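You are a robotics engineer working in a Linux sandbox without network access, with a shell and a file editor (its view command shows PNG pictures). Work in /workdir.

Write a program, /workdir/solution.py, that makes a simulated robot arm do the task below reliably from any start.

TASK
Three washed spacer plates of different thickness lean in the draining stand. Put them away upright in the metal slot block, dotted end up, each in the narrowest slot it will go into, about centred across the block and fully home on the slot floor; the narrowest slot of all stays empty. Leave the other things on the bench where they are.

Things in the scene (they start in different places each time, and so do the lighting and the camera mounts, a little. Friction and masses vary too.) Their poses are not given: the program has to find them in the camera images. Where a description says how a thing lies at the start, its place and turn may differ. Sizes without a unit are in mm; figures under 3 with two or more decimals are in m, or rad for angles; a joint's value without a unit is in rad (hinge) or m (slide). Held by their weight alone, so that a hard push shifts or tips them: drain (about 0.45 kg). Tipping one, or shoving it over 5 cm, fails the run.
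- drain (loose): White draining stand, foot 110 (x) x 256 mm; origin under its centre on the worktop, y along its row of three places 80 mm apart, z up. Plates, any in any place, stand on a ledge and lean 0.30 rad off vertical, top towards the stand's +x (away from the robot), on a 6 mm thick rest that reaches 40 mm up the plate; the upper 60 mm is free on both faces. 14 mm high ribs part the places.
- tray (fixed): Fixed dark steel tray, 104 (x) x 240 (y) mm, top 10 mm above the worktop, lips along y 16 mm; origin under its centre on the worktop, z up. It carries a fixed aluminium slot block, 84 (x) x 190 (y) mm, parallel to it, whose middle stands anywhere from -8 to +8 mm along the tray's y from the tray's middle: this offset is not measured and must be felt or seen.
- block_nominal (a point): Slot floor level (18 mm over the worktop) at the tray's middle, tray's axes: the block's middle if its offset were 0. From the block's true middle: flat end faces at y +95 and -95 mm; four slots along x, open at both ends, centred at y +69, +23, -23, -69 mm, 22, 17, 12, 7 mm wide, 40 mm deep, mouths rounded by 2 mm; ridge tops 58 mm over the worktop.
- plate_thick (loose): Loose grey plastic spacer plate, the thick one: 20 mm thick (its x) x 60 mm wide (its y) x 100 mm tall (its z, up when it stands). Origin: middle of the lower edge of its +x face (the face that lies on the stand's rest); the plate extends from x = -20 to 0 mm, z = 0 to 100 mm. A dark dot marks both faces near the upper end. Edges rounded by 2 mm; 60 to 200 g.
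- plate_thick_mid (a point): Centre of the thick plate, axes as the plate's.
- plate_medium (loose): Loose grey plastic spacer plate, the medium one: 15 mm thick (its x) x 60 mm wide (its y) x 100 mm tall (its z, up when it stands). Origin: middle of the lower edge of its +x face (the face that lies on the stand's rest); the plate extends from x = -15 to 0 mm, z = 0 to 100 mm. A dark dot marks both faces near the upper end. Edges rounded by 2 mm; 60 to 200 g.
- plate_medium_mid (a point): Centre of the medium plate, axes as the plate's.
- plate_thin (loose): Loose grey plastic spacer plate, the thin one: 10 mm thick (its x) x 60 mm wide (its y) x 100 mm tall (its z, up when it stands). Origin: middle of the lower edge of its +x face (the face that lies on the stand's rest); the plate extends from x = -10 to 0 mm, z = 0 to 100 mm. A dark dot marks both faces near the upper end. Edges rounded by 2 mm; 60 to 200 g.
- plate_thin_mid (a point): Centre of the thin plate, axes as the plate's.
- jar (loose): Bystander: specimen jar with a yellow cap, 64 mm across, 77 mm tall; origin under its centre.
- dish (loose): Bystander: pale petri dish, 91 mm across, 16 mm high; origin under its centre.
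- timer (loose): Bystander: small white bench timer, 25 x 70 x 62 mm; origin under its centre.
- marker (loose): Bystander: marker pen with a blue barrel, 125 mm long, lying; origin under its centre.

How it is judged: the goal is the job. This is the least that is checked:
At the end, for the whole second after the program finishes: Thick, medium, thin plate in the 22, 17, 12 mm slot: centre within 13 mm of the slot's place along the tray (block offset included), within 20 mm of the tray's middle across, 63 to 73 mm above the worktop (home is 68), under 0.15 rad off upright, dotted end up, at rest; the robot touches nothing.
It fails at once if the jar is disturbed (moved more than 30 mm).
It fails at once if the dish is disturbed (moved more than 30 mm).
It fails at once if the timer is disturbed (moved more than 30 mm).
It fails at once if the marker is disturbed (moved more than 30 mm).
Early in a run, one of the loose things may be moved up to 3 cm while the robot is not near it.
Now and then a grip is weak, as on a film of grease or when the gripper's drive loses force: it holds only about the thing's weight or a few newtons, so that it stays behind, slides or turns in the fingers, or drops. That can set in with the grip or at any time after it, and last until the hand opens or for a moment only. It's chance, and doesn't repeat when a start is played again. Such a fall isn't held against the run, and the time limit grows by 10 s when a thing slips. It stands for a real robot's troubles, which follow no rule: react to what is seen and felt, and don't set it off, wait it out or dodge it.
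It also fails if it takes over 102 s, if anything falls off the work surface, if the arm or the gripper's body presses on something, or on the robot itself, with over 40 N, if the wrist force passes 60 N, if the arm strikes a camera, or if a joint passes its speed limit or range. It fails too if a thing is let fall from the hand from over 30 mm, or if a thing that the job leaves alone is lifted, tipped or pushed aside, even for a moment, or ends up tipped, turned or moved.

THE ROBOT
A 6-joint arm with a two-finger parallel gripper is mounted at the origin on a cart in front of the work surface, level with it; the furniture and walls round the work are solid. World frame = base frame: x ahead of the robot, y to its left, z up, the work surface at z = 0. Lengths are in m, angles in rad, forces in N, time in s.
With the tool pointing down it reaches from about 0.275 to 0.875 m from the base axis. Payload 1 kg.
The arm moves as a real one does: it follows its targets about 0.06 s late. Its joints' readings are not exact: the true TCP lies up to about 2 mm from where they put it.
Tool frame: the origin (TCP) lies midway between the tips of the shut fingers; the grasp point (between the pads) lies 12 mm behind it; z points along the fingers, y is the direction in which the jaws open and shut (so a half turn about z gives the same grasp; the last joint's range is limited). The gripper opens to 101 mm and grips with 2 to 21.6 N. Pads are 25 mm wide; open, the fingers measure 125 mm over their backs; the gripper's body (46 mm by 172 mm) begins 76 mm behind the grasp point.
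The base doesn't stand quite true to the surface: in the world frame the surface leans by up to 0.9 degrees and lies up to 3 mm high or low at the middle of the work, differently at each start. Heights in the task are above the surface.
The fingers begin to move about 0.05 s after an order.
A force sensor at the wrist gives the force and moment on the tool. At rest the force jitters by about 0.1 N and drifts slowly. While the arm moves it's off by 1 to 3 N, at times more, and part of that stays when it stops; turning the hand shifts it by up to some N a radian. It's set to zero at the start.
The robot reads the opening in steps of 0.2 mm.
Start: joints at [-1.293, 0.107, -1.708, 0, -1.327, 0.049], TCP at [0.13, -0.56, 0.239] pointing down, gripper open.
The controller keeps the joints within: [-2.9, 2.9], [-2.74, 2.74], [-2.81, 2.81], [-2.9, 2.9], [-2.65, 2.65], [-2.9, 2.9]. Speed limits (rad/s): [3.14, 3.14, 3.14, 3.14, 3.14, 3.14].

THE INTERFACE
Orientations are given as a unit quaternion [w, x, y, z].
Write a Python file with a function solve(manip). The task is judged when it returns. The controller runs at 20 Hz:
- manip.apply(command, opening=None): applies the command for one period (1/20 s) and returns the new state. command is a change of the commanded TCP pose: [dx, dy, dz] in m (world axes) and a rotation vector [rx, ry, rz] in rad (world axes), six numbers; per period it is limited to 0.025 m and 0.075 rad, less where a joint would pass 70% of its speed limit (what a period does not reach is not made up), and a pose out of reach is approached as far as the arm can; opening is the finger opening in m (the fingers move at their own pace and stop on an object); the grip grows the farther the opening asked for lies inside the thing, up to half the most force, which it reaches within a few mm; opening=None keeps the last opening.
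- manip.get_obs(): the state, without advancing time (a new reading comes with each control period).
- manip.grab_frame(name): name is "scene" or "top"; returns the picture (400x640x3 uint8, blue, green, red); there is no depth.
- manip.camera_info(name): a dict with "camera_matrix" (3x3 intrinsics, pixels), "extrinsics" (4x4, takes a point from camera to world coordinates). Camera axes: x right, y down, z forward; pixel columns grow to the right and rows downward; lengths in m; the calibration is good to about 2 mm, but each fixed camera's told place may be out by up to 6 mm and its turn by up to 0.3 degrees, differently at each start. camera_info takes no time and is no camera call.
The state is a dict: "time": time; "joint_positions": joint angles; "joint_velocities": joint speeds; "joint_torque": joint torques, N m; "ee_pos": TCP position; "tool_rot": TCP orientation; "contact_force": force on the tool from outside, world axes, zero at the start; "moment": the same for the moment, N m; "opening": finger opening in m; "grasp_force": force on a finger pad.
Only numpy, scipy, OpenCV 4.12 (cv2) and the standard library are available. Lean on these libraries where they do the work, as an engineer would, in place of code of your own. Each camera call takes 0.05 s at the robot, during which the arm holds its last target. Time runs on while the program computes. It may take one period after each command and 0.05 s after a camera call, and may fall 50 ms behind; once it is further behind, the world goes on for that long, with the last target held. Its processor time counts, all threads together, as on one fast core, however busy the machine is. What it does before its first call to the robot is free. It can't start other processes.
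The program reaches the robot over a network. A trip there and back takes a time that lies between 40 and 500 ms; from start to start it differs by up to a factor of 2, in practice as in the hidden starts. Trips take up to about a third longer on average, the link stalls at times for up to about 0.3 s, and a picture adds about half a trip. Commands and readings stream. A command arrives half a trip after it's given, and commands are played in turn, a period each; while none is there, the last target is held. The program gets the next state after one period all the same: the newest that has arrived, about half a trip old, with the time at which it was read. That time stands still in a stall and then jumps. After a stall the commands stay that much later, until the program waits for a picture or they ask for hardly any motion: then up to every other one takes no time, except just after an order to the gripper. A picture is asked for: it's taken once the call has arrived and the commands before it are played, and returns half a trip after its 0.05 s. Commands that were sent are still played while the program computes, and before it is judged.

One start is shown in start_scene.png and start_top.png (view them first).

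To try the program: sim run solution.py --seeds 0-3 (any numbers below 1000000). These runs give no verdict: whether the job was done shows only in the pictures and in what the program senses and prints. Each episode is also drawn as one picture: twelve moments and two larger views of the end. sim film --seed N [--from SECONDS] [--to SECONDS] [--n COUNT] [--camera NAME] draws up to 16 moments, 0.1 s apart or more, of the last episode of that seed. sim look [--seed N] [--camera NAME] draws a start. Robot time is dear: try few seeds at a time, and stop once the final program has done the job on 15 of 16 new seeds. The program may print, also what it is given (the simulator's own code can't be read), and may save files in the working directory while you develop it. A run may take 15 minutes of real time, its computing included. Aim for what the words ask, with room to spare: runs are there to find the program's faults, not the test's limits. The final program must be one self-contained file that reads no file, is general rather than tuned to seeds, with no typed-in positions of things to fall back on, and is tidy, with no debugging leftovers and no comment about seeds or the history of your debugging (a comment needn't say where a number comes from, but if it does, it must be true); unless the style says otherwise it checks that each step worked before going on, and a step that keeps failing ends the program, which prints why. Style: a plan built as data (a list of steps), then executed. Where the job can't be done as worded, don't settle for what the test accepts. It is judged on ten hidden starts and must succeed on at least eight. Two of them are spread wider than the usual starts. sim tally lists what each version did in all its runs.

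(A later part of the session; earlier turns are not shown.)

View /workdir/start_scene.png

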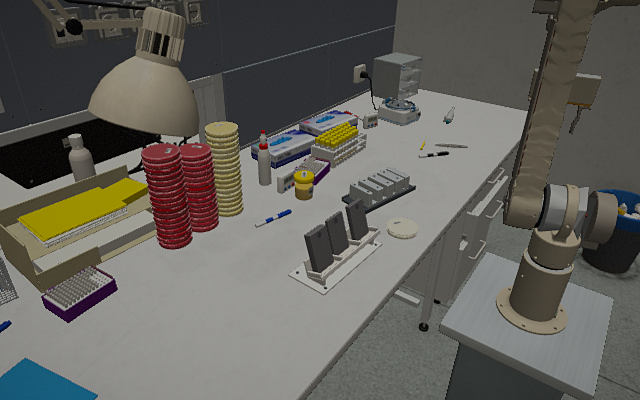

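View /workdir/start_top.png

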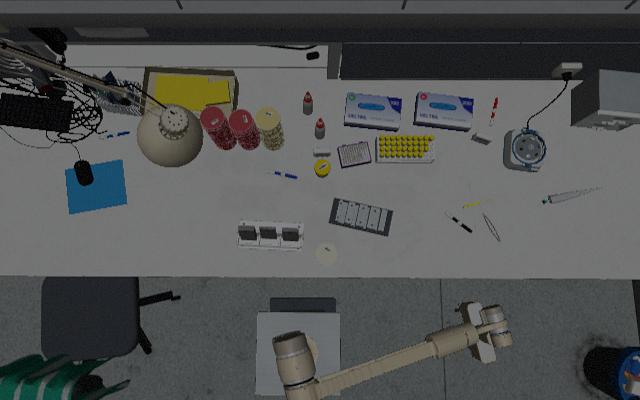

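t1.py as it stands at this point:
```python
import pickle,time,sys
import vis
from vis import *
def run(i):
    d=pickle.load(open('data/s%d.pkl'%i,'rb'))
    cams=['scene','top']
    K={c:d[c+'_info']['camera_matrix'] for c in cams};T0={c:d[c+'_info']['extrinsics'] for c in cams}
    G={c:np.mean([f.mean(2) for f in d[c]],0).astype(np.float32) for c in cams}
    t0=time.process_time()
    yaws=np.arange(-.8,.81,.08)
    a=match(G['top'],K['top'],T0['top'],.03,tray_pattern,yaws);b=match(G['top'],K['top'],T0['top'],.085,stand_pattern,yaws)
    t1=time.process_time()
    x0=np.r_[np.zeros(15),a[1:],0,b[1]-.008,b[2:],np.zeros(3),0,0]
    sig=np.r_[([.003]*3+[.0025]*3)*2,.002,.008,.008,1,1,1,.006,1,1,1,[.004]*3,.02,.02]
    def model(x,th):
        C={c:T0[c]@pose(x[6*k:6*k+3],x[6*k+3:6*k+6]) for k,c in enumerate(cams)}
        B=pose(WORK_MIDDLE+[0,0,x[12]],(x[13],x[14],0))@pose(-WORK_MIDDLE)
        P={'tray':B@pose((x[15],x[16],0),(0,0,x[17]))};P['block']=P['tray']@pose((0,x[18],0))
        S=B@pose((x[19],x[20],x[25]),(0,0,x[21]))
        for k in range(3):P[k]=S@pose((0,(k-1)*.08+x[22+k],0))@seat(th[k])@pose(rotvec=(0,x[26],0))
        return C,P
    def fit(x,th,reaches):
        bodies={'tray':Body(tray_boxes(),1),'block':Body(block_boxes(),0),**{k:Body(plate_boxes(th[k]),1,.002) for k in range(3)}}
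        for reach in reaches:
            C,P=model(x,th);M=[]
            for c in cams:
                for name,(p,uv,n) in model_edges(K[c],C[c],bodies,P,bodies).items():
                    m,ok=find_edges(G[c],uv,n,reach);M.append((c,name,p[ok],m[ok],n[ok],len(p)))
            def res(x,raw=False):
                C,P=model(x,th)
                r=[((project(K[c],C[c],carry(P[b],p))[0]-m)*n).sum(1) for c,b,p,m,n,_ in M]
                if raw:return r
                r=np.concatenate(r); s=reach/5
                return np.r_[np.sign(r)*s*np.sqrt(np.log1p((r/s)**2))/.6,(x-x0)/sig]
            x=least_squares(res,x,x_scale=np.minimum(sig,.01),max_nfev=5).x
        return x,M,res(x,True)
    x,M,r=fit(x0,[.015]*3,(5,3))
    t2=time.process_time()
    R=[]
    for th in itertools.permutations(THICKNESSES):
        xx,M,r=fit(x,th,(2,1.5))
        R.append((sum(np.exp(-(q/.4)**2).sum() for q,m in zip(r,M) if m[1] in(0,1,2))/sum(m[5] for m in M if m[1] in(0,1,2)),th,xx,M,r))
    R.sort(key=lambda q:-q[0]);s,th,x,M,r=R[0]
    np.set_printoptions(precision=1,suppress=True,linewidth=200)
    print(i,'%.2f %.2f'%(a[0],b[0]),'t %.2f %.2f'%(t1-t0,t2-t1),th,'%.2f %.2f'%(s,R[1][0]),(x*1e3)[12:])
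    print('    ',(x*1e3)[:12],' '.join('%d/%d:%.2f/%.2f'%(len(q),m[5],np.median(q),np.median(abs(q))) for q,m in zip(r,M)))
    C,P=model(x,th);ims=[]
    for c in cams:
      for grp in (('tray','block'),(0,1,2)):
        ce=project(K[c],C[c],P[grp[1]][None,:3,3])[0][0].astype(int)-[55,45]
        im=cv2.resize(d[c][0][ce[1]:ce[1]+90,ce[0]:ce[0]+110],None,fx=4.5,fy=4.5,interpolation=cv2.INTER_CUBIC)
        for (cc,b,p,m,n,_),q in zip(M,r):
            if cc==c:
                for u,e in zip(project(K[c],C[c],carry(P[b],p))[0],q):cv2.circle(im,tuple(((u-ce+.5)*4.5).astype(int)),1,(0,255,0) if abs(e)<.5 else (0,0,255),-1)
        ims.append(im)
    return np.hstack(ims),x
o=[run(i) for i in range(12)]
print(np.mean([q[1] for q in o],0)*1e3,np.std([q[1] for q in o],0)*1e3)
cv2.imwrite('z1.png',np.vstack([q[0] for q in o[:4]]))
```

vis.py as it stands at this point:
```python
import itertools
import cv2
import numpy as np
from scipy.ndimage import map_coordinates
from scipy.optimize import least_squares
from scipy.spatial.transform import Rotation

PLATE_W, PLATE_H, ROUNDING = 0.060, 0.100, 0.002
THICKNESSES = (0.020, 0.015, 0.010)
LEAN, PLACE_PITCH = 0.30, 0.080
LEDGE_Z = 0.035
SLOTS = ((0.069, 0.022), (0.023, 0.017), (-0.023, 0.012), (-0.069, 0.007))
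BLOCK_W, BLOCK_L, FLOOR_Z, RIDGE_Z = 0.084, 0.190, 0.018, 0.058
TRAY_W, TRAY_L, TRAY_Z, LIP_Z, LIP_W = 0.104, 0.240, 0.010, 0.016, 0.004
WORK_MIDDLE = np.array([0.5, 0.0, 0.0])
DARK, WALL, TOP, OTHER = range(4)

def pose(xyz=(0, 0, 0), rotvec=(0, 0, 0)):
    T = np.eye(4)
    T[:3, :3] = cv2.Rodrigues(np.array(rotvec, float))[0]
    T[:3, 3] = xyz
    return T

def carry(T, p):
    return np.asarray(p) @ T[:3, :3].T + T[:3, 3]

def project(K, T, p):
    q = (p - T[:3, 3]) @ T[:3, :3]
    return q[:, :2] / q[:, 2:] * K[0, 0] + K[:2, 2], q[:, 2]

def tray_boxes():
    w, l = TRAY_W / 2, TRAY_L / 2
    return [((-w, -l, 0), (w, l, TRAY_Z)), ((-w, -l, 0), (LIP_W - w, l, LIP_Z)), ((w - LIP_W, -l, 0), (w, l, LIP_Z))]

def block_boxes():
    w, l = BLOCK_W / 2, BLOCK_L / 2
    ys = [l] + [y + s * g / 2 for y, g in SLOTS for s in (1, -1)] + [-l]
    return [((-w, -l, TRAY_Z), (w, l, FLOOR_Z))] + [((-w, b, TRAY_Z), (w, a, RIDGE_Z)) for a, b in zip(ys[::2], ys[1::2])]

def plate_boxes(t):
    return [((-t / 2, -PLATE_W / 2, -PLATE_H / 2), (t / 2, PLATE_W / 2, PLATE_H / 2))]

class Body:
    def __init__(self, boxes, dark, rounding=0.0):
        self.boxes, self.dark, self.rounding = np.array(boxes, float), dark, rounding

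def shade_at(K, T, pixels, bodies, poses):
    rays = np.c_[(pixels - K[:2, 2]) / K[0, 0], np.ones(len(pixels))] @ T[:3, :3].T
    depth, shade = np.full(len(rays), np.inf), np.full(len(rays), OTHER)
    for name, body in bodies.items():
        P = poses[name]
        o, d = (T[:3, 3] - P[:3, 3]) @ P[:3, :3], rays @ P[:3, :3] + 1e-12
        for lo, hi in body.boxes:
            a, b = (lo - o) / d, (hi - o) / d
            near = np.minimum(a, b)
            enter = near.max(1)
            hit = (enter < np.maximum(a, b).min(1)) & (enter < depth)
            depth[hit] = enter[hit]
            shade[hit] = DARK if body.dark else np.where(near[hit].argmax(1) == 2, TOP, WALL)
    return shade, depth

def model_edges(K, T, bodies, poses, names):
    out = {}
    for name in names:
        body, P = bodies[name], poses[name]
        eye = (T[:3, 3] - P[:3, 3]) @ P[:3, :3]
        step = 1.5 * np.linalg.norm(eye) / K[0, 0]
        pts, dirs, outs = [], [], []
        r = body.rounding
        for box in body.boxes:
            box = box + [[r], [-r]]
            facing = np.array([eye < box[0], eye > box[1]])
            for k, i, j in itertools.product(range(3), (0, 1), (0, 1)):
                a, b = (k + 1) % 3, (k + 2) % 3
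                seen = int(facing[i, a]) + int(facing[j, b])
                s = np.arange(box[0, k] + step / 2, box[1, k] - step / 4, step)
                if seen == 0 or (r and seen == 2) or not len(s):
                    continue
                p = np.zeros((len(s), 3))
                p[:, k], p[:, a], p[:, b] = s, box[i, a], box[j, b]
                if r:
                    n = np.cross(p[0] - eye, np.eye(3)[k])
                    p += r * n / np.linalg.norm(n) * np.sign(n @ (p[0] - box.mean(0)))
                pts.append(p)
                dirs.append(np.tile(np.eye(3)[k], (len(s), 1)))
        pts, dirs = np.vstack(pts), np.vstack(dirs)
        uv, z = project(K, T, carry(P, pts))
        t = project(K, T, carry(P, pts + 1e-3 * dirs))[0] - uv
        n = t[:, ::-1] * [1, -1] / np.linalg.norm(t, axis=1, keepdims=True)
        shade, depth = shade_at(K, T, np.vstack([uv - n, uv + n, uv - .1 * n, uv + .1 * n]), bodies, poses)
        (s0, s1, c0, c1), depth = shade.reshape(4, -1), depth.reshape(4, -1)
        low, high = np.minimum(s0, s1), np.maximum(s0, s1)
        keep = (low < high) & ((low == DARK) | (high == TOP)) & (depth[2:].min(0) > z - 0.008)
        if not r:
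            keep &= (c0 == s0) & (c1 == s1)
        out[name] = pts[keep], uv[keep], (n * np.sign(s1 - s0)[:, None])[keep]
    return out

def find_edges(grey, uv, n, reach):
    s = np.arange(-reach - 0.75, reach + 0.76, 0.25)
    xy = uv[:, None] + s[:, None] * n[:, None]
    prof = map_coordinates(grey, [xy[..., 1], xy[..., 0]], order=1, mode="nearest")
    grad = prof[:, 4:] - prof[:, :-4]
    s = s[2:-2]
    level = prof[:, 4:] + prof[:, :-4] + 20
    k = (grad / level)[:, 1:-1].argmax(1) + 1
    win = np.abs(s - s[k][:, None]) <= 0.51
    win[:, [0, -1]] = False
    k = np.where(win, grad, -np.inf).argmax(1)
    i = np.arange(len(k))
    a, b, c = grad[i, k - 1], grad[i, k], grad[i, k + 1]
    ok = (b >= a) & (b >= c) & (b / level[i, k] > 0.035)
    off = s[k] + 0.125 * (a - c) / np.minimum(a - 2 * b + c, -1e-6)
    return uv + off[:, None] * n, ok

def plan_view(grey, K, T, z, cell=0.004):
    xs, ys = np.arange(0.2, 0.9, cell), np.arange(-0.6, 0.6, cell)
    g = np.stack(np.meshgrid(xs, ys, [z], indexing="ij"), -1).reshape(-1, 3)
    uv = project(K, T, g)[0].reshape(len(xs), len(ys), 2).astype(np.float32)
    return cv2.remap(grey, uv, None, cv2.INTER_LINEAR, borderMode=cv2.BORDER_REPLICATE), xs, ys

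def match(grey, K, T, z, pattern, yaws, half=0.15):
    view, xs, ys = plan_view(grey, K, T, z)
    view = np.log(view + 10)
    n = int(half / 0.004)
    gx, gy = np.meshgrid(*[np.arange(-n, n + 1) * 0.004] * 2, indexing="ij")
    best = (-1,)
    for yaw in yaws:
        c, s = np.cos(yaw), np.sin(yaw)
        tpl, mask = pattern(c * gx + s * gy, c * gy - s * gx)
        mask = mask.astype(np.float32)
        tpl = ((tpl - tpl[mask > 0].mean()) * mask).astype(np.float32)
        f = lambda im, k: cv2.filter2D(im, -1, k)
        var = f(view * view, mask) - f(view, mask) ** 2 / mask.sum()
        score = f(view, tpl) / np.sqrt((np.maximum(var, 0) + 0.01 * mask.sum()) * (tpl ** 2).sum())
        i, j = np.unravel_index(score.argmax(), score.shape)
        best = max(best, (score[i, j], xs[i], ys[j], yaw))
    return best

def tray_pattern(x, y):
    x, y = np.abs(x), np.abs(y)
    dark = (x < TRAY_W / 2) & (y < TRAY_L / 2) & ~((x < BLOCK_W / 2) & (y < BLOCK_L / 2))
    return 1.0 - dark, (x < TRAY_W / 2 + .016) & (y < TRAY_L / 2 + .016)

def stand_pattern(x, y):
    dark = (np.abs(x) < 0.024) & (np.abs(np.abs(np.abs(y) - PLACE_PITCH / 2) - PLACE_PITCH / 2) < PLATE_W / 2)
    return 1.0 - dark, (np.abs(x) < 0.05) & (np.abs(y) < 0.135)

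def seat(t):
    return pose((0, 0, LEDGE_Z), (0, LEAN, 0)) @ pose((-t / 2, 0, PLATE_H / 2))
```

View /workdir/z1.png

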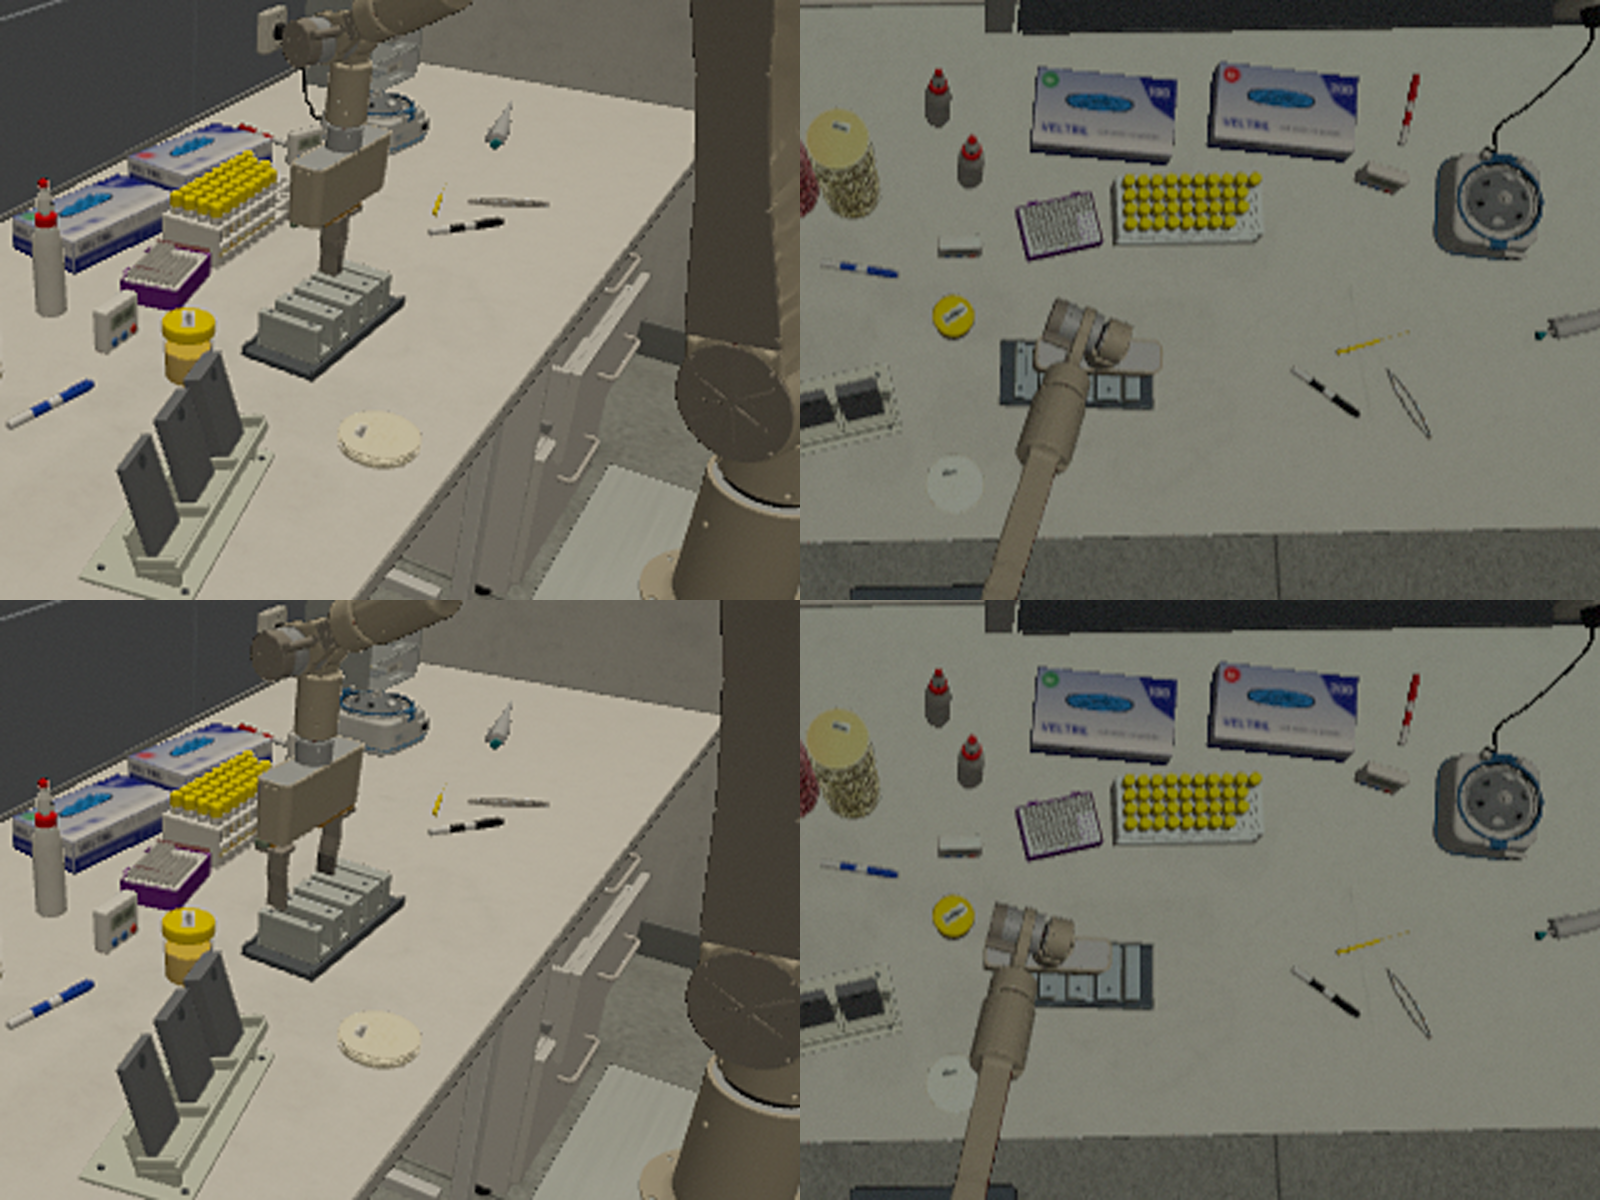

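```bash
cd /workdir; cat > solution.py <<'E'
"""Put three spacer plates from the draining stand into their slots in the slot block.

The things are found by fitting box models to edges in both cameras.  Touching the block
then ties the cameras to the arm.  The job itself is a list of steps (see make_plan), each
of which checks its own result.
"""
import itertools
from collections import Counter, namedtuple

import cv2
import numpy as np
from scipy.ndimage import map_coordinates
from scipy.optimize import least_squares

# Sizes of the things (m, rad).  A plate is named by its thickness; its frame is at its centre.
PLATES = (0.010, 0.015, 0.020)
PLATE_W, PLATE_H, ROUNDING = 0.060, 0.100, 0.002
LEAN, PLACE_PITCH, LEDGE_Z = 0.30, 0.080, 0.030
SLOTS = ((0.069, 0.022), (0.023, 0.017), (-0.023, 0.012), (-0.069, 0.007))
BLOCK_W, BLOCK_L, FLOOR_Z, RIDGE_Z = 0.084, 0.190, 0.018, 0.058
TRAY_W, TRAY_L, TRAY_Z, LIP_Z, LIP_W = 0.104, 0.240, 0.010, 0.016, 0.004
WORK_MIDDLE = np.array([0.5, 0.0, 0.0])

# The hand.
PERIOD = 0.05
PAD_BEHIND_TCP = 0.012
TOUCH_DEPTH = 0.010                 # how far below the ridge tops the shut fingers feel for a face
FINGERS_HALF = (0.0105, 0.0085)     # half the size of the shut fingers there, along tool x and y
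GRIP_DEPTH = 0.046                  # fingertips below the plate's top
CARRY_Z = 0.160                     # lower edge of a carried plate
CAMERAS = ("scene", "top")
X, Y, Z = np.eye(3)


class Failure(Exception):
    """A step did not have the result it should."""


# ---------------------------------------------------------------- geometry

def pose(xyz=(0, 0, 0), turn=(0, 0, 0)):
    T = np.eye(4)
    T[:3, :3] = cv2.Rodrigues(np.array(turn, float))[0]
    T[:3, 3] = xyz
    return T


def frame(y, z, origin):
    T = np.eye(4)
    T[:3] = np.c_[np.cross(y, z), y, z, origin]
    return T


def transform(T, points):
    return np.asarray(points) @ T[:3, :3].T + T[:3, 3]


def difference(a, b):
    """Shift and rotation vector, in world axes, that take pose a to pose b."""
    turn = Rotation.from_matrix(b[:3, :3] @ a[:3, :3].T).as_rotvec()
    return np.r_[b[:3, 3] - a[:3, 3], turn]


def displaced(T, shift, turn=(0, 0, 0)):
    """T shifted, and turned about its own origin, in world axes."""
    out = pose(turn=turn) @ T
    out[:3, 3] = T[:3, 3] + shift
    return out


def at_height(T, z):
    return displaced(T, (z - T[2, 3]) * Z)


def facing_out(tool):
    """Of the two tool poses that give the same grasp, the one that turns the last joint less."""
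    return tool if tool[:2, 0] @ tool[:2, 3] > 0 else tool @ pose(turn=np.pi * Z)


def grid(*axes):
    return itertools.product(*axes)


def span(half, step):
    n = round(half / step)
    return np.arange(-n, n + 1) * step


def slot_for(plate):
    """Place along the block of the narrowest slot that takes the plate."""
    return min((width, y) for y, width in SLOTS if width > plate)[1]


def label(plate):
    return f"{plate * 1000:.0f} mm plate"


# ---------------------------------------------------------------- box models

# How a surface looks: edges are sought where a darker shade meets a lighter one.
DARK, WALL, TOP, BACKGROUND, ROBOT = range(5)
Body = namedtuple("Body", "boxes shade rounding")


def box(half_x, half_y, z0, z1, x=0.0, y=0.0):
    return np.array([[x - half_x, y - half_y, z0], [x + half_x, y + half_y, z1]])


def make_bodies():
    lips = [box(LIP_W / 2, TRAY_L / 2, 0, LIP_Z, x=s * (TRAY_W - LIP_W) / 2) for s in (1, -1)]
    faces = [BLOCK_L / 2] + [y + s * width / 2 for y, width in SLOTS for s in (1, -1)] + [-BLOCK_L / 2]
    ridges = [box(BLOCK_W / 2, (a - b) / 2, TRAY_Z, RIDGE_Z, y=(a + b) / 2)
              for a, b in zip(faces[::2], faces[1::2])]
    bodies = {t: Body([box(t / 2, PLATE_W / 2, -PLATE_H / 2, PLATE_H / 2)], DARK, ROUNDING) for t in PLATES}
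    bodies["tray"] = Body([box(TRAY_W / 2, TRAY_L / 2, 0, TRAY_Z)] + lips, DARK, 0)
    bodies["block"] = Body([box(BLOCK_W / 2, BLOCK_L / 2, TRAY_Z, FLOOR_Z)] + ridges, WALL, 0)
    return bodies


BODIES = make_bodies()


def robot_outline(tool, opening):
    """Rough (body, pose) pairs for the parts of the robot that can hide things."""
    fingers = [box(0.014, 0.007, -0.09, 0.002, y=s * (opening / 2 + 0.007)) for s in (1, -1)]
    hand = fingers + [box(0.028, 0.09, -0.17, -0.085), box(0.03, 0.03, -0.27, -0.17), box(0.07, 0.07, -0.37, -0.27)]
    wrist = transform(tool, -0.32 * Z)
    reach = np.hypot(*wrist[:2])
    forearm = [box(reach / 2, 0.045, -0.04, 0.16, x=-reach / 2)]
    return [(Body(hand, ROBOT, 0), tool),
            (Body(forearm, ROBOT, 0), pose(wrist, np.arctan2(wrist[1], wrist[0]) * Z))]


# ---------------------------------------------------------------- pictures

Edges = namedtuple("Edges", "camera name points pixels normals sought")


class Camera:
    def __init__(self, matrix, place):
        self.matrix, self.place = np.asarray(matrix), np.asarray(place)

    def project(self, points):
        q = (points - self.place[:3, 3]) @ self.place[:3, :3]
        return q[..., :2] / q[..., 2:] * np.diag(self.matrix)[:2] + self.matrix[:2, 2]

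    def cast(self, pixels, things):
        """Shade and depth of what the model shows at these pixels."""
        rays = np.c_[(pixels - self.matrix[:2, 2]) / np.diag(self.matrix)[:2], np.ones(len(pixels))]
        shade, depth = np.full(len(rays), BACKGROUND), np.full(len(rays), np.inf)
        for body, T in things:
            local = np.linalg.inv(T) @ self.place
            eye, inverse = local[:3, 3:], 1 / (local[:3, :3] @ rays.T + 1e-12)
            for low, high in body.boxes:
                a, b = (low[:, None] - eye) * inverse, (high[:, None] - eye) * inverse
                near = np.minimum(a, b)
                enter = near.max(0)
                hit = enter < np.minimum(np.maximum(a, b).min(0), depth)
                depth[hit], shade[hit] = enter[hit], body.shade
                if body.shade == WALL:
                    shade[hit & (enter == near[2])] = TOP
        return shade, depth

    def outline(self, body, T):
        """Points on the edges of the body that face the camera, and the edges' directions."""
        eye = transform(np.linalg.inv(T), self.place[:3, 3])
        step = 1.5 * np.linalg.norm(eye) / self.matrix[0, 0]
        points, directions = [], []
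        for corners in body.boxes:
            core = corners + [[body.rounding], [-body.rounding]]
            facing = np.array([eye < core[0], eye > core[1]], int)
            for k, i, j in grid(range(3), (0, 1), (0, 1)):
                a, b, along = (k + 1) % 3, (k + 2) % 3, np.eye(3)[k]
                faces_seen = facing[i, a] + facing[j, b]
                s = np.arange(core[0, k] + step / 2, core[1, k] - step / 4, step)
                if faces_seen == 0 or (body.rounding and faces_seen == 2) or not len(s):
                    continue
                p = np.zeros((len(s), 3))
                p[:, k], p[:, a], p[:, b] = s, core[i, a], core[j, b]
                if body.rounding:
                    out = np.cross(p[0] - eye, along)
                    p += body.rounding * out / np.linalg.norm(out) * np.sign(out @ p[0])
                points.append(p)
                directions.append(np.tile(along, (len(s), 1)))
        return np.vstack(points), np.vstack(directions)

    def visible_edges(self, body, T, things):
        """Body points, pixels and dark-to-light normals of the edges that should show."""
        points, directions = self.outline(body, T)
        world = transform(T, points)
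        pixels = self.project(world)
        tangent = self.project(transform(T, points + 1e-3 * directions)) - pixels
        normals = tangent[:, ::-1] * [1, -1] / np.linalg.norm(tangent, axis=1, keepdims=True)
        shade, depth = self.cast(np.vstack([pixels + s * normals for s in (-1, 1, -0.1, 0.1)]), things)
        shade, depth = shade.reshape(4, -1), depth.reshape(4, -1)
        darker, lighter = shade[:2].min(0), shade[:2].max(0)
        keep = (darker < lighter) & (lighter != ROBOT) & ((darker == DARK) | (lighter == TOP))
        keep &= depth[2:].min(0) > (world - self.place[:3, 3]) @ self.place[:3, 2] - 0.008
        if not body.rounding:
            keep &= (shade[:2] == shade[2:]).all(0)
        normals *= np.sign(shade[1] - shade[0])[:, None]
        return points[keep], pixels[keep], normals[keep]


def sample(grey, pixels):
    return map_coordinates(grey, [pixels[..., 1], pixels[..., 0]], order=1, mode="nearest")


def snap_to_edges(grey, pixels, normals, reach):
    """Move each pixel along its normal to the strongest dark-to-light step within reach."""
    s = span(reach + 0.75, 0.25)
    profile = sample(grey, pixels[:, None] + s[:, None] * normals[:, None])
    rise, s = profile[:, 4:] - profile[:, :-4], s[2:-2]
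    contrast = rise / (profile[:, 4:] + profile[:, :-4] + 20)
    near_best = np.abs(s - s[contrast[:, 1:-1].argmax(1) + 1, None]) < 0.51
    k = np.where(near_best, rise, -np.inf)[:, 1:-1].argmax(1) + 1
    i = np.arange(len(k))
    a, b, c = rise[i, k - 1], rise[i, k], rise[i, k + 1]
    offset = s[k] + 0.125 * (a - c) / np.minimum(a - 2 * b + c, -1e-6)
    return pixels + offset[:, None] * normals, (b >= a) & (b >= c) & (contrast[i, k] > 0.035)


class Snapshot:
    """Grey pictures from both cameras, with the robot as it stood in them."""

    def __init__(self, greys, robot):
        self.greys, self.robot = greys, robot

    def things(self, poses):
        return [(BODIES[name], T) for name, T in poses.items()] + self.robot

    def edges(self, cameras, poses, names, reach):
        found, things = [], self.things(poses)
        for view, name in grid(self.greys, names):
            points, pixels, normals = cameras[view].visible_edges(BODIES[name], poses[name], things)
            pixels, ok = snap_to_edges(self.greys[view], pixels, normals, reach)
            found.append(Edges(view, name, points[ok], pixels[ok], normals[ok], len(ok)))
        return found


def misses(edges, cameras, poses):
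    """Pixel distances between the model's edges and the edges seen."""
    return np.concatenate([
        ((cameras[e.camera].project(transform(poses[e.name], e.points)) - e.pixels) * e.normals).sum(1)
        for e in edges])


def support(edges, cameras, poses, within=0.7):
    """Share of the edges that should show and were seen in the right place."""
    return (np.abs(misses(edges, cameras, poses)) < within).sum() / max(sum(e.sought for e in edges), 20)


def adjust(model, x, sigma, edges, scale, extra=lambda poses: ()):
    """Robust least squares for the offsets x of model(x) -> (cameras, poses), with priors sigma."""
    def residuals(x):
        cameras, poses = model(x)
        r = misses(edges, cameras, poses) / scale
        return np.r_[np.sign(r) * scale * np.sqrt(np.log1p(r * r)), x / sigma, extra(poses)]
    return least_squares(residuals, x, x_scale=np.minimum(sigma, 0.02), max_nfev=6).x


def find_pattern(grey, camera, z, pattern, cell=0.006):
    """Best x, y and yaw of a light-and-dark pattern in the plan view of the bench at height z."""
    xs, ys = WORK_MIDDLE[0] + span(0.33, cell), WORK_MIDDLE[1] + span(0.66, cell)
    pixels = camera.project(np.stack(np.meshgrid(xs, ys, [z], indexing="ij"), -1)[:, :, 0])
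    view = np.log(sample(cv2.GaussianBlur(grey, (0, 0), 0.7), pixels) + 10)
    gx, gy = np.meshgrid(span(0.144, cell), span(0.144, cell), indexing="ij")
    best = (-np.inf,)
    for yaw in span(0.9, 0.075):
        dark, mask = pattern(np.cos(yaw) * gx + np.sin(yaw) * gy, np.cos(yaw) * gy - np.sin(yaw) * gx)
        template = np.float32((dark[mask].mean() - dark) * mask)
        mask, n = np.float32(mask), mask.sum()
        spread = cv2.filter2D(view * view, -1, mask) - cv2.filter2D(view, -1, mask) ** 2 / n
        score = cv2.filter2D(view, -1, template) / np.sqrt((np.abs(spread) + 0.01 * n) * (template ** 2).sum())
        i, j = np.unravel_index(score.argmax(), score.shape)
        best = max(best, (score[i, j], xs[i], ys[j], yaw))
    return np.array(best[1:])


def tray_pattern(x, y):
    def within(width, length):
        return (np.abs(x) < width / 2) & (np.abs(y) < length / 2)
    return within(TRAY_W, TRAY_L) & ~within(BLOCK_W, BLOCK_L), within(TRAY_W + 0.032, TRAY_L + 0.032)


def stand_pattern(x, y):
    from_place = np.minimum(np.abs(y), np.abs(np.abs(y) - PLACE_PITCH))
    return (np.abs(x) < 0.024) & (from_place < PLATE_W / 2), (np.abs(x) < 0.05) & (np.abs(y) < 0.135)


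class World:
    """Where the cameras, the bench and the things are, in the arm's frame."""

    # Spread of the survey's unknowns: each camera's place and turn; the bench's height and lean;
    # the tray's x, y, yaw and the block's offset; the stand's x, y, yaw, ledge height and the
    # plates' places along it.
    SIGMA = np.array(([0.003] * 3 + [0.0025] * 3) * 2 + [0.002, 0.008, 0.008]
                     + [0.1, 0.1, 0.5, 0.006] + [0.1, 0.1, 0.5, 0.001] + [0.004] * 3)

    def __init__(self, cameras, shot):
        self.told = cameras
        self.tray_guess = find_pattern(shot.greys["top"], cameras["top"], RIDGE_Z / 2, tray_pattern)
        self.stand_guess = find_pattern(shot.greys["top"], cameras["top"], LEDGE_Z + PLATE_H / 2, stand_pattern)
        self.order = PLATES
        self.x = np.zeros(len(self.SIGMA))
        for reach in (6, 3):
            self.fit(shot, reach)
        self.order = max(itertools.permutations(PLATES), key=lambda order: self.rate_order(shot, order))
        for reach in (2, 1.5):
            self.fit(shot, reach)

    def model(self, x):
        cameras = {name: Camera(c.matrix, c.place @ pose(x[6 * i:6 * i + 3], x[6 * i + 3:6 * i + 6]))
                   for i, (name, c) in enumerate(self.told.items())}
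        bench = self.bench(x)
        tray, stand = self.tray_guess + x[15:18], self.stand_guess + x[19:22]
        poses = {"tray": bench @ pose((*tray[:2], 0), tray[2] * Z)}
        poses["block"] = poses["tray"] @ pose(x[18] * Y)
        ledge = bench @ pose((*stand[:2], LEDGE_Z + x[22]), stand[2] * Z) @ pose(-0.008 * X, LEAN * Y)
        for i, plate in enumerate(self.order):
            poses[plate] = ledge @ pose((-plate / 2, (i - 1) * PLACE_PITCH + x[23 + i], PLATE_H / 2))
        return cameras, poses

    @staticmethod
    def bench(x):
        return pose(WORK_MIDDLE + x[12] * Z, (x[13], x[14], 0)) @ pose(-WORK_MIDDLE)

    def fit(self, shot, reach):
        self.edges = shot.edges(*self.model(self.x), BODIES, reach)
        self.x = adjust(self.model, self.x, self.SIGMA, self.edges, reach / 5)
        self.cameras, self.poses = self.model(self.x)

    def rate_order(self, shot, order):
        """How well the pictures agree with the plates standing in this order."""
        self.order = order
        free = slice(19, None)

        def model(part):
            return self.model(np.r_[self.x[:free.start], part])
        edges = shot.edges(*self.model(self.x), PLATES, 2)
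        part = adjust(model, self.x[free], self.SIGMA[free], edges, 0.4)
        return support(edges, *model(part), within=0.35)

    def seen(self, *names):
        return support([e for e in self.edges if e.name in names], self.cameras, self.poses)

    def calibrate(self, touches):
        """Fit again, now with points (axis, value in the block's frame, world point) that were felt."""
        def felt(poses):
            to_block = np.linalg.inv(poses["block"])
            return [(transform(to_block, point)[axis] - value) / 0.0003 for axis, value, point in touches]
        self.x = adjust(self.model, self.x, self.SIGMA, self.edges, 0.3, felt)
        self.cameras, self.poses = self.model(self.x)

    def refine(self, shot, plate, guess, sigma):
        """The plate's pose near a guess, within sigma in its own axes, and the pictures' support."""
        def model(x):
            return self.cameras, {**self.poses, plate: guess @ pose(x[:3], x[3:])}
        x = np.zeros(6)
        for reach in (2.5, 1.5):
            edges = shot.edges(*model(x), [plate], reach)
            x = adjust(model, x, np.array(sigma), edges, reach / 4)
        return model(x)[1][plate], support(edges, *model(x))

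    def likeliest(self, shot, plate, guesses, count=1):
        """The guesses under which the plate's outline best matches a dark-to-light step."""
        guesses = np.array(guesses)
        score = np.zeros(len(guesses))
        middle = guesses[len(guesses) // 2]
        for view, grey in shot.greys.items():
            camera = self.cameras[view]
            points = camera.outline(BODIES[plate], middle)[0][::2]
            pixels = camera.project(points @ guesses[:, :3, :3].transpose(0, 2, 1) + guesses[:, None, :3, 3])
            out = pixels - pixels.mean(1, keepdims=True)
            out *= 1.3 / np.linalg.norm(out, axis=2, keepdims=True)
            inside, outside = sample(grey, pixels - out), sample(grey, pixels + out)
            score += np.clip((outside - inside) / (outside + inside + 20), -0.05, 0.15).sum(1)
        return guesses[np.argsort(-score)[:count]]

    def home(self, plate):
        return self.poses["block"] @ pose((0, slot_for(plate), FLOOR_Z + PLATE_H / 2))


# ---------------------------------------------------------------- the arm

class Arm:
    """Motion and feeling.  `target` is the commanded pose; readings trail it by the link's delay."""

    def __init__(self, manip):
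        self.manip = manip
        self.state = manip.get_obs()
        self.target = self.pose
        self.held_width = None

    @property
    def pose(self):
        turn = Rotation.from_quat(self.state["tool_rot"], scalar_first=True)
        return pose(self.state["ee_pos"], turn.as_rotvec())

    @property
    def force(self):
        return np.array(self.state["contact_force"])

    def tick(self, target=None, opening=None):
        target = self.target if target is None else target
        self.state = self.manip.apply(difference(self.target, target), opening)
        self.target = target
        if self.held_width and self.state["opening"] < self.held_width - 0.003:
            self.held_width = None
            raise Failure("the plate slipped out of the fingers")

    def watch(self, seconds):
        """Hold still and return the readings from this long a stretch of the robot's time."""
        states = [self.state]
        while self.state["time"] < states[0]["time"] + seconds - 0.01:
            self.tick()
            states.append(self.state)
        return states

    def mean_force(self):
        return np.mean([s["contact_force"] for s in self.watch(0.15)], axis=0)

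    def move(self, *waypoints, speed=0.35, opening=None):
        """Run through the waypoints on smooth legs that overlap a little at the corners."""
        start, legs, begin, last = self.target, [], 0.0, self.target
        for waypoint in waypoints:
            change = difference(last, waypoint)
            length, angle = np.linalg.norm(change[:3]), np.linalg.norm(change[3:])
            duration = max(1.57 * length / speed, 1.57 * angle / 1.3, np.sqrt(4.93 * length / 0.9), 0.2)
            if legs:
                begin += legs[-1][1] - 0.3 * min(duration, legs[-1][1])
            legs.append((begin, duration, change))
            last = waypoint
        before = self.force
        for t in np.arange(PERIOD, begin + duration + PERIOD, PERIOD):
            target = start
            for t0, length, change in legs:
                share = (1 - np.cos(np.pi * np.clip((t - t0) / length, 0, 1))) / 2
                target = displaced(target, share * change[:3], share * change[3:])
            self.tick(target, opening)
            if np.linalg.norm(self.force) > np.linalg.norm(before) + 12:
                self.move(self.pose)
                raise Failure("the hand ran into something")

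    def arrive(self, *waypoints, **options):
        """Move, wait until the arm is there, and make up for what it fell short by."""
        goal = waypoints[-1]
        self.move(*waypoints, **options)
        for _ in range(3):
            since = self.state["time"]
            while self.state["time"] < since + 0.9 or np.abs(self.state["joint_velocities"]).max() > 0.03:
                self.tick()
                error = difference(self.pose, goal)
                if np.linalg.norm(error[:3]) < 0.001 and np.linalg.norm(error[3:]) < 0.005:
                    return
                if self.state["time"] > since + 3:
                    break
            self.target = self.pose
            self.move(goal)
        raise Failure("the arm can't reach its goal")

    def press(self, direction, distance, limit, speed=0.025, lead=0.005, yielding=None):
        """Advance until the force against the hand passes the limit; say whether it did.

        The target never leads the last reading by more than `lead`, which bounds the force however
        late the readings come.  Along `yielding` the hand gives way to side forces.
        """
        zero = self.mean_force()
        origin, sent, pushed = self.target[:3, 3], 0.0, 0
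        deadline = self.state["time"] + 3 + 4 * distance / speed
        while self.state["time"] < deadline:
            gone = (self.state["ee_pos"] - origin) @ direction
            load = self.force - zero
            pushed = pushed + 1 if -load @ direction > limit else 0
            if pushed >= 2:
                return True
            if gone > distance - 0.0007:
                return False
            step = np.clip(min(gone + lead, distance + lead / 2) - sent, 0, speed * PERIOD)
            sent += step
            shift = step * direction
            if yielding is not None:
                side = load @ yielding
                shift = shift + yielding * np.clip(side - np.clip(side, -1.5, 1.5), -3, 3) * 5e-5
            self.tick(displaced(self.target, shift))
        raise Failure("the arm stalled without feeling anything")

    def set_fingers(self, opening):
        """Order an opening, wait for the fingers to stop, and return the opening reached."""
        self.held_width = None
        self.tick(opening=opening)
        since = self.state["time"]
        while self.state["time"] < since + 2:
            widths = [s["opening"] for s in self.watch(0.1)]
            gripping = self.state["grasp_force"] > 1 and opening < widths[-1] - 0.002
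            if abs(widths[-1] - opening) < 0.0015 or (gripping and np.ptp(widths) < 0.0003):
                break
        return self.state["opening"]

    def look(self, views=CAMERAS):
        greys = {view: self.manip.grab_frame(view).mean(2, dtype=np.float32) for view in views}
        self.tick()
        return Snapshot(greys, robot_outline(self.pose, self.state["opening"]))


# ---------------------------------------------------------------- the steps

class Job:
    def __init__(self, manip):
        self.manip, self.arm = manip, Arm(manip)
        self.world = None
        self.touches = []
        self.in_hand = None

    def survey(self):
        infos = {view: self.manip.camera_info(view) for view in CAMERAS}
        cameras = {view: Camera(info["camera_matrix"], info["extrinsics"]) for view, info in infos.items()}
        self.world = World(cameras, self.arm.look())
        if self.world.seen("tray", "block") < 0.5:
            raise Failure("the slot block is not to be seen")
        if self.world.seen(*PLATES) < 0.5:
            raise Failure("the plates are not to be seen in the stand")

    def over_block(self, point):
        """The tool pointing down at a point in the block's frame, jaws along the block."""
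        return self.world.poses["block"] @ frame(-Y, -Z, point)

    def feel_block(self, axis):
        """Touch the block's top (axis 2), its outer end (1) or its near side (0)."""
        arm, world = self.arm, self.world
        outer = np.sign(world.poses["block"][1, 3])
        ridge_y = outer * 0.046
        if axis == 2:
            face, normal, fingers, point = RIDGE_Z, Z, 0.0, np.array([0, ridge_y, RIDGE_Z])
        elif axis == 1:
            face, normal, fingers = outer * BLOCK_L / 2, outer * Y, FINGERS_HALF[1]
            point = np.array([0, face, RIDGE_Z - TOUCH_DEPTH])
        else:
            face, normal, fingers = -BLOCK_W / 2, -X, FINGERS_HALF[0]
            point = np.array([face, ridge_y, RIDGE_Z - TOUCH_DEPTH])
        margin = 0.015
        start = self.over_block(point + (fingers + margin) * normal)
        above = at_height(start, start[2, 3] + 0.035)
        if not self.touches:
            arm.arrive(at_height(start, CARRY_Z), opening=0.0)
        arm.arrive(above, start)
        outward = world.poses["block"][:3, :3] @ normal
        touched = arm.press(-outward, 2 * margin, 3.0)
        contact = arm.state["ee_pos"] - fingers * outward
        arm.move(displaced(arm.pose, 0.006 * outward), at_height(start, above[2, 3]))
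        if not touched:
            raise Failure("the block is not where it was seen")
        self.touches.append((axis, face, contact))
        world.calibrate(self.touches)

    def find(self, plate):
        world, shot = self.world, self.arm.look()
        sigma = [0.004] * 3 + [0.015] * 3
        last = world.poses[plate]
        found, seen = world.refine(shot, plate, last, sigma)
        if seen < 0.6:
            guesses = [displaced(last, (dx, dy, 0), yaw * Z)
                       for dx, dy, yaw in grid(span(0.036, 0.003), span(0.036, 0.003), span(0.2, 0.1))]
            found, seen = world.refine(shot, plate, world.likeliest(shot, plate, guesses)[0], sigma[:3] + [0.05] * 3)
        if seen < 0.5:
            raise Failure("the plate is not to be seen")
        world.poses[plate] = found

    def grasp(self, plate):
        arm, T = self.arm, self.world.poses[plate]
        tool = facing_out(T @ frame(X, -Z, (-0.0005, 0, PLATE_H / 2 - GRIP_DEPTH)))
        above = tool @ pose(-(GRIP_DEPTH + 0.025) * Z)
        travel = max(above[2, 3], CARRY_Z)
        arm.move(at_height(arm.target, max(travel, arm.target[2, 3])))
        arm.arrive(at_height(above, travel), above, tool, opening=plate + 0.03)
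        width = arm.set_fingers(0.0)
        if abs(width - plate) > 0.002:
            arm.set_fingers(plate + 0.03)
            arm.move(above)
            raise Failure(f"the fingers closed to {width * 1000:.1f} mm")
        arm.held_width = width
        self.in_hand = np.linalg.inv(tool) @ T
        self.in_hand[1, 3] = 0.0

    def see_in_hand(self, plate):
        """Measure how the plate sits in the fingers; return how far its lower edge has moved there."""
        world, shot = self.world, self.arm.look(["scene"])
        tool = self.arm.pose
        sigma = [0.0005, 0.008, 0.008, 0.08, 0.003, 0.003]
        found, seen = world.refine(shot, plate, tool @ self.in_hand, sigma)
        if seen < 0.7:
            pad = pose(-PAD_BEHIND_TCP * Z)
            hanging = np.linalg.inv(pad) @ self.in_hand
            guesses = [tool @ pad @ pose((dx, 0, dz), turn * Y) @ hanging
                       for dx, dz, turn in grid(span(0.009, 0.003), span(0.045, 0.003), span(0.56, 0.07))]
            fits = [world.refine(shot, plate, g, sigma) for g in world.likeliest(shot, plate, guesses, 3)]
            found, seen = max(fits + [(found, seen + 0.1)], key=lambda fit: fit[1])
        if seen < 0.4:
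            return 0.0
        before, self.in_hand = self.in_hand, np.linalg.inv(tool) @ found
        self.in_hand[:3, 0] = before[:3, 0]
        self.in_hand = self.squared(self.in_hand)
        world.poses[plate] = found
        edge = -PLATE_H / 2 * Z
        return np.linalg.norm(transform(self.in_hand, edge) - transform(before, edge))

    @staticmethod
    def squared(in_hand):
        up = in_hand[:3, 2] * [1, 0, 1]
        up /= np.linalg.norm(up)
        return frame(np.cross(up, np.sign(in_hand[1, 0]) * Y), up, in_hand[:3, 3] * [1, 0, 1])

    def lift(self, plate):
        arm = self.arm
        seat = arm.target
        arm.arrive(seat @ pose(-0.025 * Z), speed=0.1)
        slid = self.see_in_hand(plate)
        if slid > 0.008:
            arm.press(seat[:3, 2], 0.025, 3.0)
            arm.set_fingers(plate + 0.03)
            arm.move(seat @ pose(-(GRIP_DEPTH + 0.025) * Z))
            raise Failure(f"the plate slid {slid * 1000:.0f} mm in the fingers")

    def tool_for(self, plate, height):
        """Tool pose that holds the plate over its slot, this far above home."""
        T = self.world.home(plate) @ pose(height * Z)
        options = [T @ pose(turn=s * np.pi / 2 * Z) @ np.linalg.inv(self.in_hand) for s in (1, -1)]
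        return max(options, key=lambda tool: tool[0, 0])

    def carry(self, plate):
        arm = self.arm
        clear = arm.target @ pose(-0.03 * Z)
        over = self.tool_for(plate, CARRY_Z - FLOOR_Z)
        arm.arrive(clear, at_height(clear, over[2, 3]), over, self.tool_for(plate, RIDGE_Z - FLOOR_Z + 0.045))
        self.see_in_hand(plate)

    def insert(self, plate):
        arm, block = self.arm, self.world.poses["block"]
        along, up = block[:3, 1], block[:3, 2]
        mouth = RIDGE_Z - FLOOR_Z
        for offset in (0, 0.0025, -0.0025, 0.005, -0.005):
            arm.arrive(displaced(self.tool_for(plate, mouth + 0.005), offset * along))
            arm.press(-up, mouth + 0.011, 4.5, speed=0.03, yielding=along)
            height = (arm.pose[:3, 3] - self.tool_for(plate, 0)[:3, 3]) @ up
            if height < mouth - 0.008:
                break
            arm.move(displaced(arm.pose, 0.005 * up))
        else:
            raise Failure("the plate won't go into its slot")
        arm.move(arm.pose)
        self.see_in_hand(plate)

    def release(self, plate):
        arm = self.arm
        if arm.set_fingers(plate + 0.012) < plate + 0.006:
            raise Failure("the fingers did not open")
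        arm.arrive(arm.target @ pose(-(GRIP_DEPTH + 0.04) * Z))

    def check(self, plate):
        world = self.world
        home = world.home(plate) @ pose(turn=np.pi / 2 * Z)
        found, seen = world.refine(self.arm.look(), plate, home, [0.002, 0.008, 0.008, 0.08, 0.03, 0.02])
        world.poses[plate] = found
        error = difference(home, found)
        if seen < 0.5 or np.linalg.norm(error[:2]) > 0.01 or abs(error[2]) > 0.004:
            raise Failure("the plate is not home in its slot")


# ---------------------------------------------------------------- the plan

# `retry` names the step to go back to when this one fails.
Step = namedtuple("Step", "name action args retry")
MAX_TRIES = 4


def make_plan():
    plan = [Step("survey the bench", Job.survey, (), "survey the bench")]
    for name, axis in (("feel the block's top", 2), ("feel the block's end", 1), ("feel the block's side", 0)):
        plan.append(Step(name, Job.feel_block, (axis,), name))
    for plate in PLATES:
        for action in (Job.find, Job.grasp, Job.lift, Job.carry, Job.insert, Job.release, Job.check):
            plan.append(Step(f"{action.__name__} the {label(plate)}", action, (plate,), f"find the {label(plate)}"))
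    return plan


def execute(plan, job):
    names, failures, i = [step.name for step in plan], Counter(), 0
    while i < len(plan):
        step = plan[i]
        try:
            step.action(job, *step.args)
            i += 1
        except Failure as why:
            failures[step.name] += 1
            print(f"{job.arm.state['time']:.1f} s: could not {step.name}: {why}")
            if failures[step.name] >= MAX_TRIES:
                print(f"Giving up: this step failed {MAX_TRIES} times.")
                return
            i = names.index(step.retry)
    print(f"{job.arm.state['time']:.1f} s: all three plates are home.")


def solve(manip):
    execute(make_plan(), Job(manip))
E
sed -i 's/^from scipy.optimize import least_squares/&\nfrom scipy.spatial.transform import Rotation/' solution.py
cat > harness.py <<'E'

# ---- development harness (appended to a copy of solution.py)
import pickle, time
np.set_printoptions(precision=1, suppress=True, linewidth=200, floatmode='fixed')
LOG=dict(ticks=[],shots=[],fits=[]); CUR=['']; JOB=[None]
class Spy:
    def __init__(s,m): s.m=m
    def __getattr__(s,k): return getattr(s.m,k)
    def apply(s,c,o=None):
        st=s.m.apply(c,o); LOG['ticks'].append((CUR[0],JOB[0].arm.target.copy(),o,st)); return st
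    def grab_frame(s,n):
        f=s.m.grab_frame(n); LOG['shots'].append((CUR[0],n,f,s.m.get_obs())); return f
def T_(): return JOB[0].arm.state['time']
_ref=World.refine
def refine(s,shot,plate,guess,sigma):
    f,seen=_ref(s,shot,plate,guess,sigma)
    d=np.linalg.inv(guess)@f
    LOG['fits'].append((CUR[0],T_(),len(LOG['shots']),plate,f,seen,dict(s.poses),s.cameras and {k:(c.matrix,c.place) for k,c in s.cameras.items()},JOB[0].arm.pose,JOB[0].arm.state['opening']))
    if VERBOSE: print('      fit',plate,'%.2f'%seen,difference(np.eye(4),d)*1e3)
    return f,seen
World.refine=refine
_cal=World.calibrate
def cal(s,t):
    a,v,p=t[-1]; e=transform(np.linalg.inv(s.poses['block']),p)[a]-v; _cal(s,t)
    print('      touch axis',a,'off %.1f'%(e*1e3), 'tilt',s.x[12:15]*1e3)
World.calibrate=cal
_press=Arm.press
def press(s,d,dist,*a,**k):
    p=s.pose[:3,3]; f=s.force; t=T_(); r=_press(s,d,dist,*a,**k)
    if VERBOSE: print('      press',r,'%.1f of %.1f'%((s.pose[:3,3]-p)@d*1e3,dist*1e3),'side',(s.pose[:3,3]-p-((s.pose[:3,3]-p)@d)*d)*1e3,'F',s.force-f,'%.1fs'%(T_()-t))
    return r
Arm.press=press
VERBOSE=True
def solve(manip):
    spy=Spy(manip); job=Job(spy); JOB[0]=job
    def wrap(st):
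        def act(job,*a):
            CUR[0]=st.name
            if VERBOSE: print('%.1f %s'%(T_(),st.name),'w %.1f g %.1f'%(job.arm.state['opening']*1e3,job.arm.state['grasp_force']))
            return st.action(job,*a)
        return st._replace(action=act)
    try: execute([wrap(s) for s in make_plan()],job)
    finally:
        LOG['info']={v:manip.camera_info(v) for v in CAMERAS}
        k=int(abs(LOG['info']['top']['extrinsics'][0,3])*1e6); print('log',k)
        pickle.dump(LOG,open('/workdir/data/r%d.pkl'%k,'wb'))
E
cat > t2.py <<'E'
import pickle,time
from solution import *
np.set_printoptions(precision=1,suppress=True,linewidth=200)
for i in range(12):
    d=pickle.load(open('data/s%d.pkl'%i,'rb'))
    cams={c:Camera(d[c+'_info']['camera_matrix'],d[c+'_info']['extrinsics']) for c in CAMERAS}
    t=time.process_time()
    sh=Snapshot({c:d[c][0].mean(2,dtype=np.float32) for c in CAMERAS},[])
    w=World(cams,sh);t=time.process_time()-t;o=w.order
    print(i,'%.2f'%t,o,'%.2f %.2f'%(w.seen('tray','block'),w.seen(*PLATES)),w.x[12:]*1e3,np.sort([w.rate_order(sh,p) for p in itertools.permutations(PLATES)])[-2:]*100)
E
OMP_NUM_THREADS=1 python3 t2.py
```

```text
0 2.76 (0.01, 0.02, 0.015) 0.91 0.89 [ -1.1   6.7  -2.6  -0.8 -11.3 -38.5   5.7  -0.3  -7.3  -5.   -0.3  -4.3   3.2   1.1] [57.5 75.5]
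1 2.00 (0.02, 0.015, 0.01) 0.77 0.85 [ -0.9   5.9   1.3   5.6  -9.3 -44.9   4.4   3.8  -6.5  62.2  -0.    2.5  -2.4  -0.2] [54.6 74.7]
2 2.01 (0.015, 0.02, 0.01) 0.89 0.85 [-2.6  7.7 -8.1  1.  -2.3  2.7  2.4  2.3 -5.2 23.7 -0.4 -0.7  2.8 -2.1] [58.5 71.6]
3 2.07 (0.01, 0.02, 0.015) 0.87 0.83 [ -0.3  -5.9  -0.3   6.3  -8.5 -12.7   7.3   6.2  -5.7   1.6   0.   -0.8   1.2  -0.4] [55.  67.4]
4 2.11 (0.02, 0.01, 0.015) 0.76 0.82 [ -1.8   1.6  -9.8   5.1  -1.3 -18.3  -1.7   5.1   3.3  -4.5  -0.3   0.6  -1.    0.4] [52.3 70. ]
5 1.93 (0.015, 0.01, 0.02) 0.76 0.83 [ -1.    6.3  -2.7   4.4  -9.9  -1.2   2.9   4.6  -2.4 -26.2  -0.2   2.3  -0.6  -1.7] [46.2 66.6]
6 2.22 (0.015, 0.02, 0.01) 0.82 0.84 [-0.5  0.1  1.2 11.4  3.5 -7.2 -6.3  8.7 -1.5  6.4 -0.2  2.4 -3.2  0.8] [54.  72.8]
7 2.77 (0.02, 0.01, 0.015) 0.89 0.82 [ -1.2  12.   -6.7  -1.2  -2.8  10.3  -2.7   0.3   0.7 -12.1   0.3  -4.3   1.6   2.7] [49.6 71.8]
8 2.60 (0.015, 0.02, 0.01) 0.87 0.83 [-0.6 -5.9 -2.7  9.2 -4.7  9.6 -3.1  6.5 -4.2 10.8  0.1 -2.5 -0.9  3.4] [48.6 65. ]
9 2.87 (0.015, 0.02, 0.01) 0.83 0.75 [ -1.5  -2.    1.3  -0.2  -5.2 -15.6  -0.2  -0.2  -1.   20.4  -0.4   0.6  -2.6   2. ] [42.1 63. ]
10 1.97 (0.01, 0.02, 0.015) 0.93 0.89 [ -0.5   4.6  -0.9   2.5  -8.9  18.2   5.9   2.4  -7.6 -29.6  -0.1   0.3  -3.7   3.4] [59.1 77. ]
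11 2.03 (0.01, 0.015, 0.02) 0.86 0.81 [ -2.1  -7.4  -7.4   5.2  -5.2 -33.   -0.2  10.8  -6.3 -37.8   0.1  -2.6   1.4   1.2] [45.3 62.6]
```

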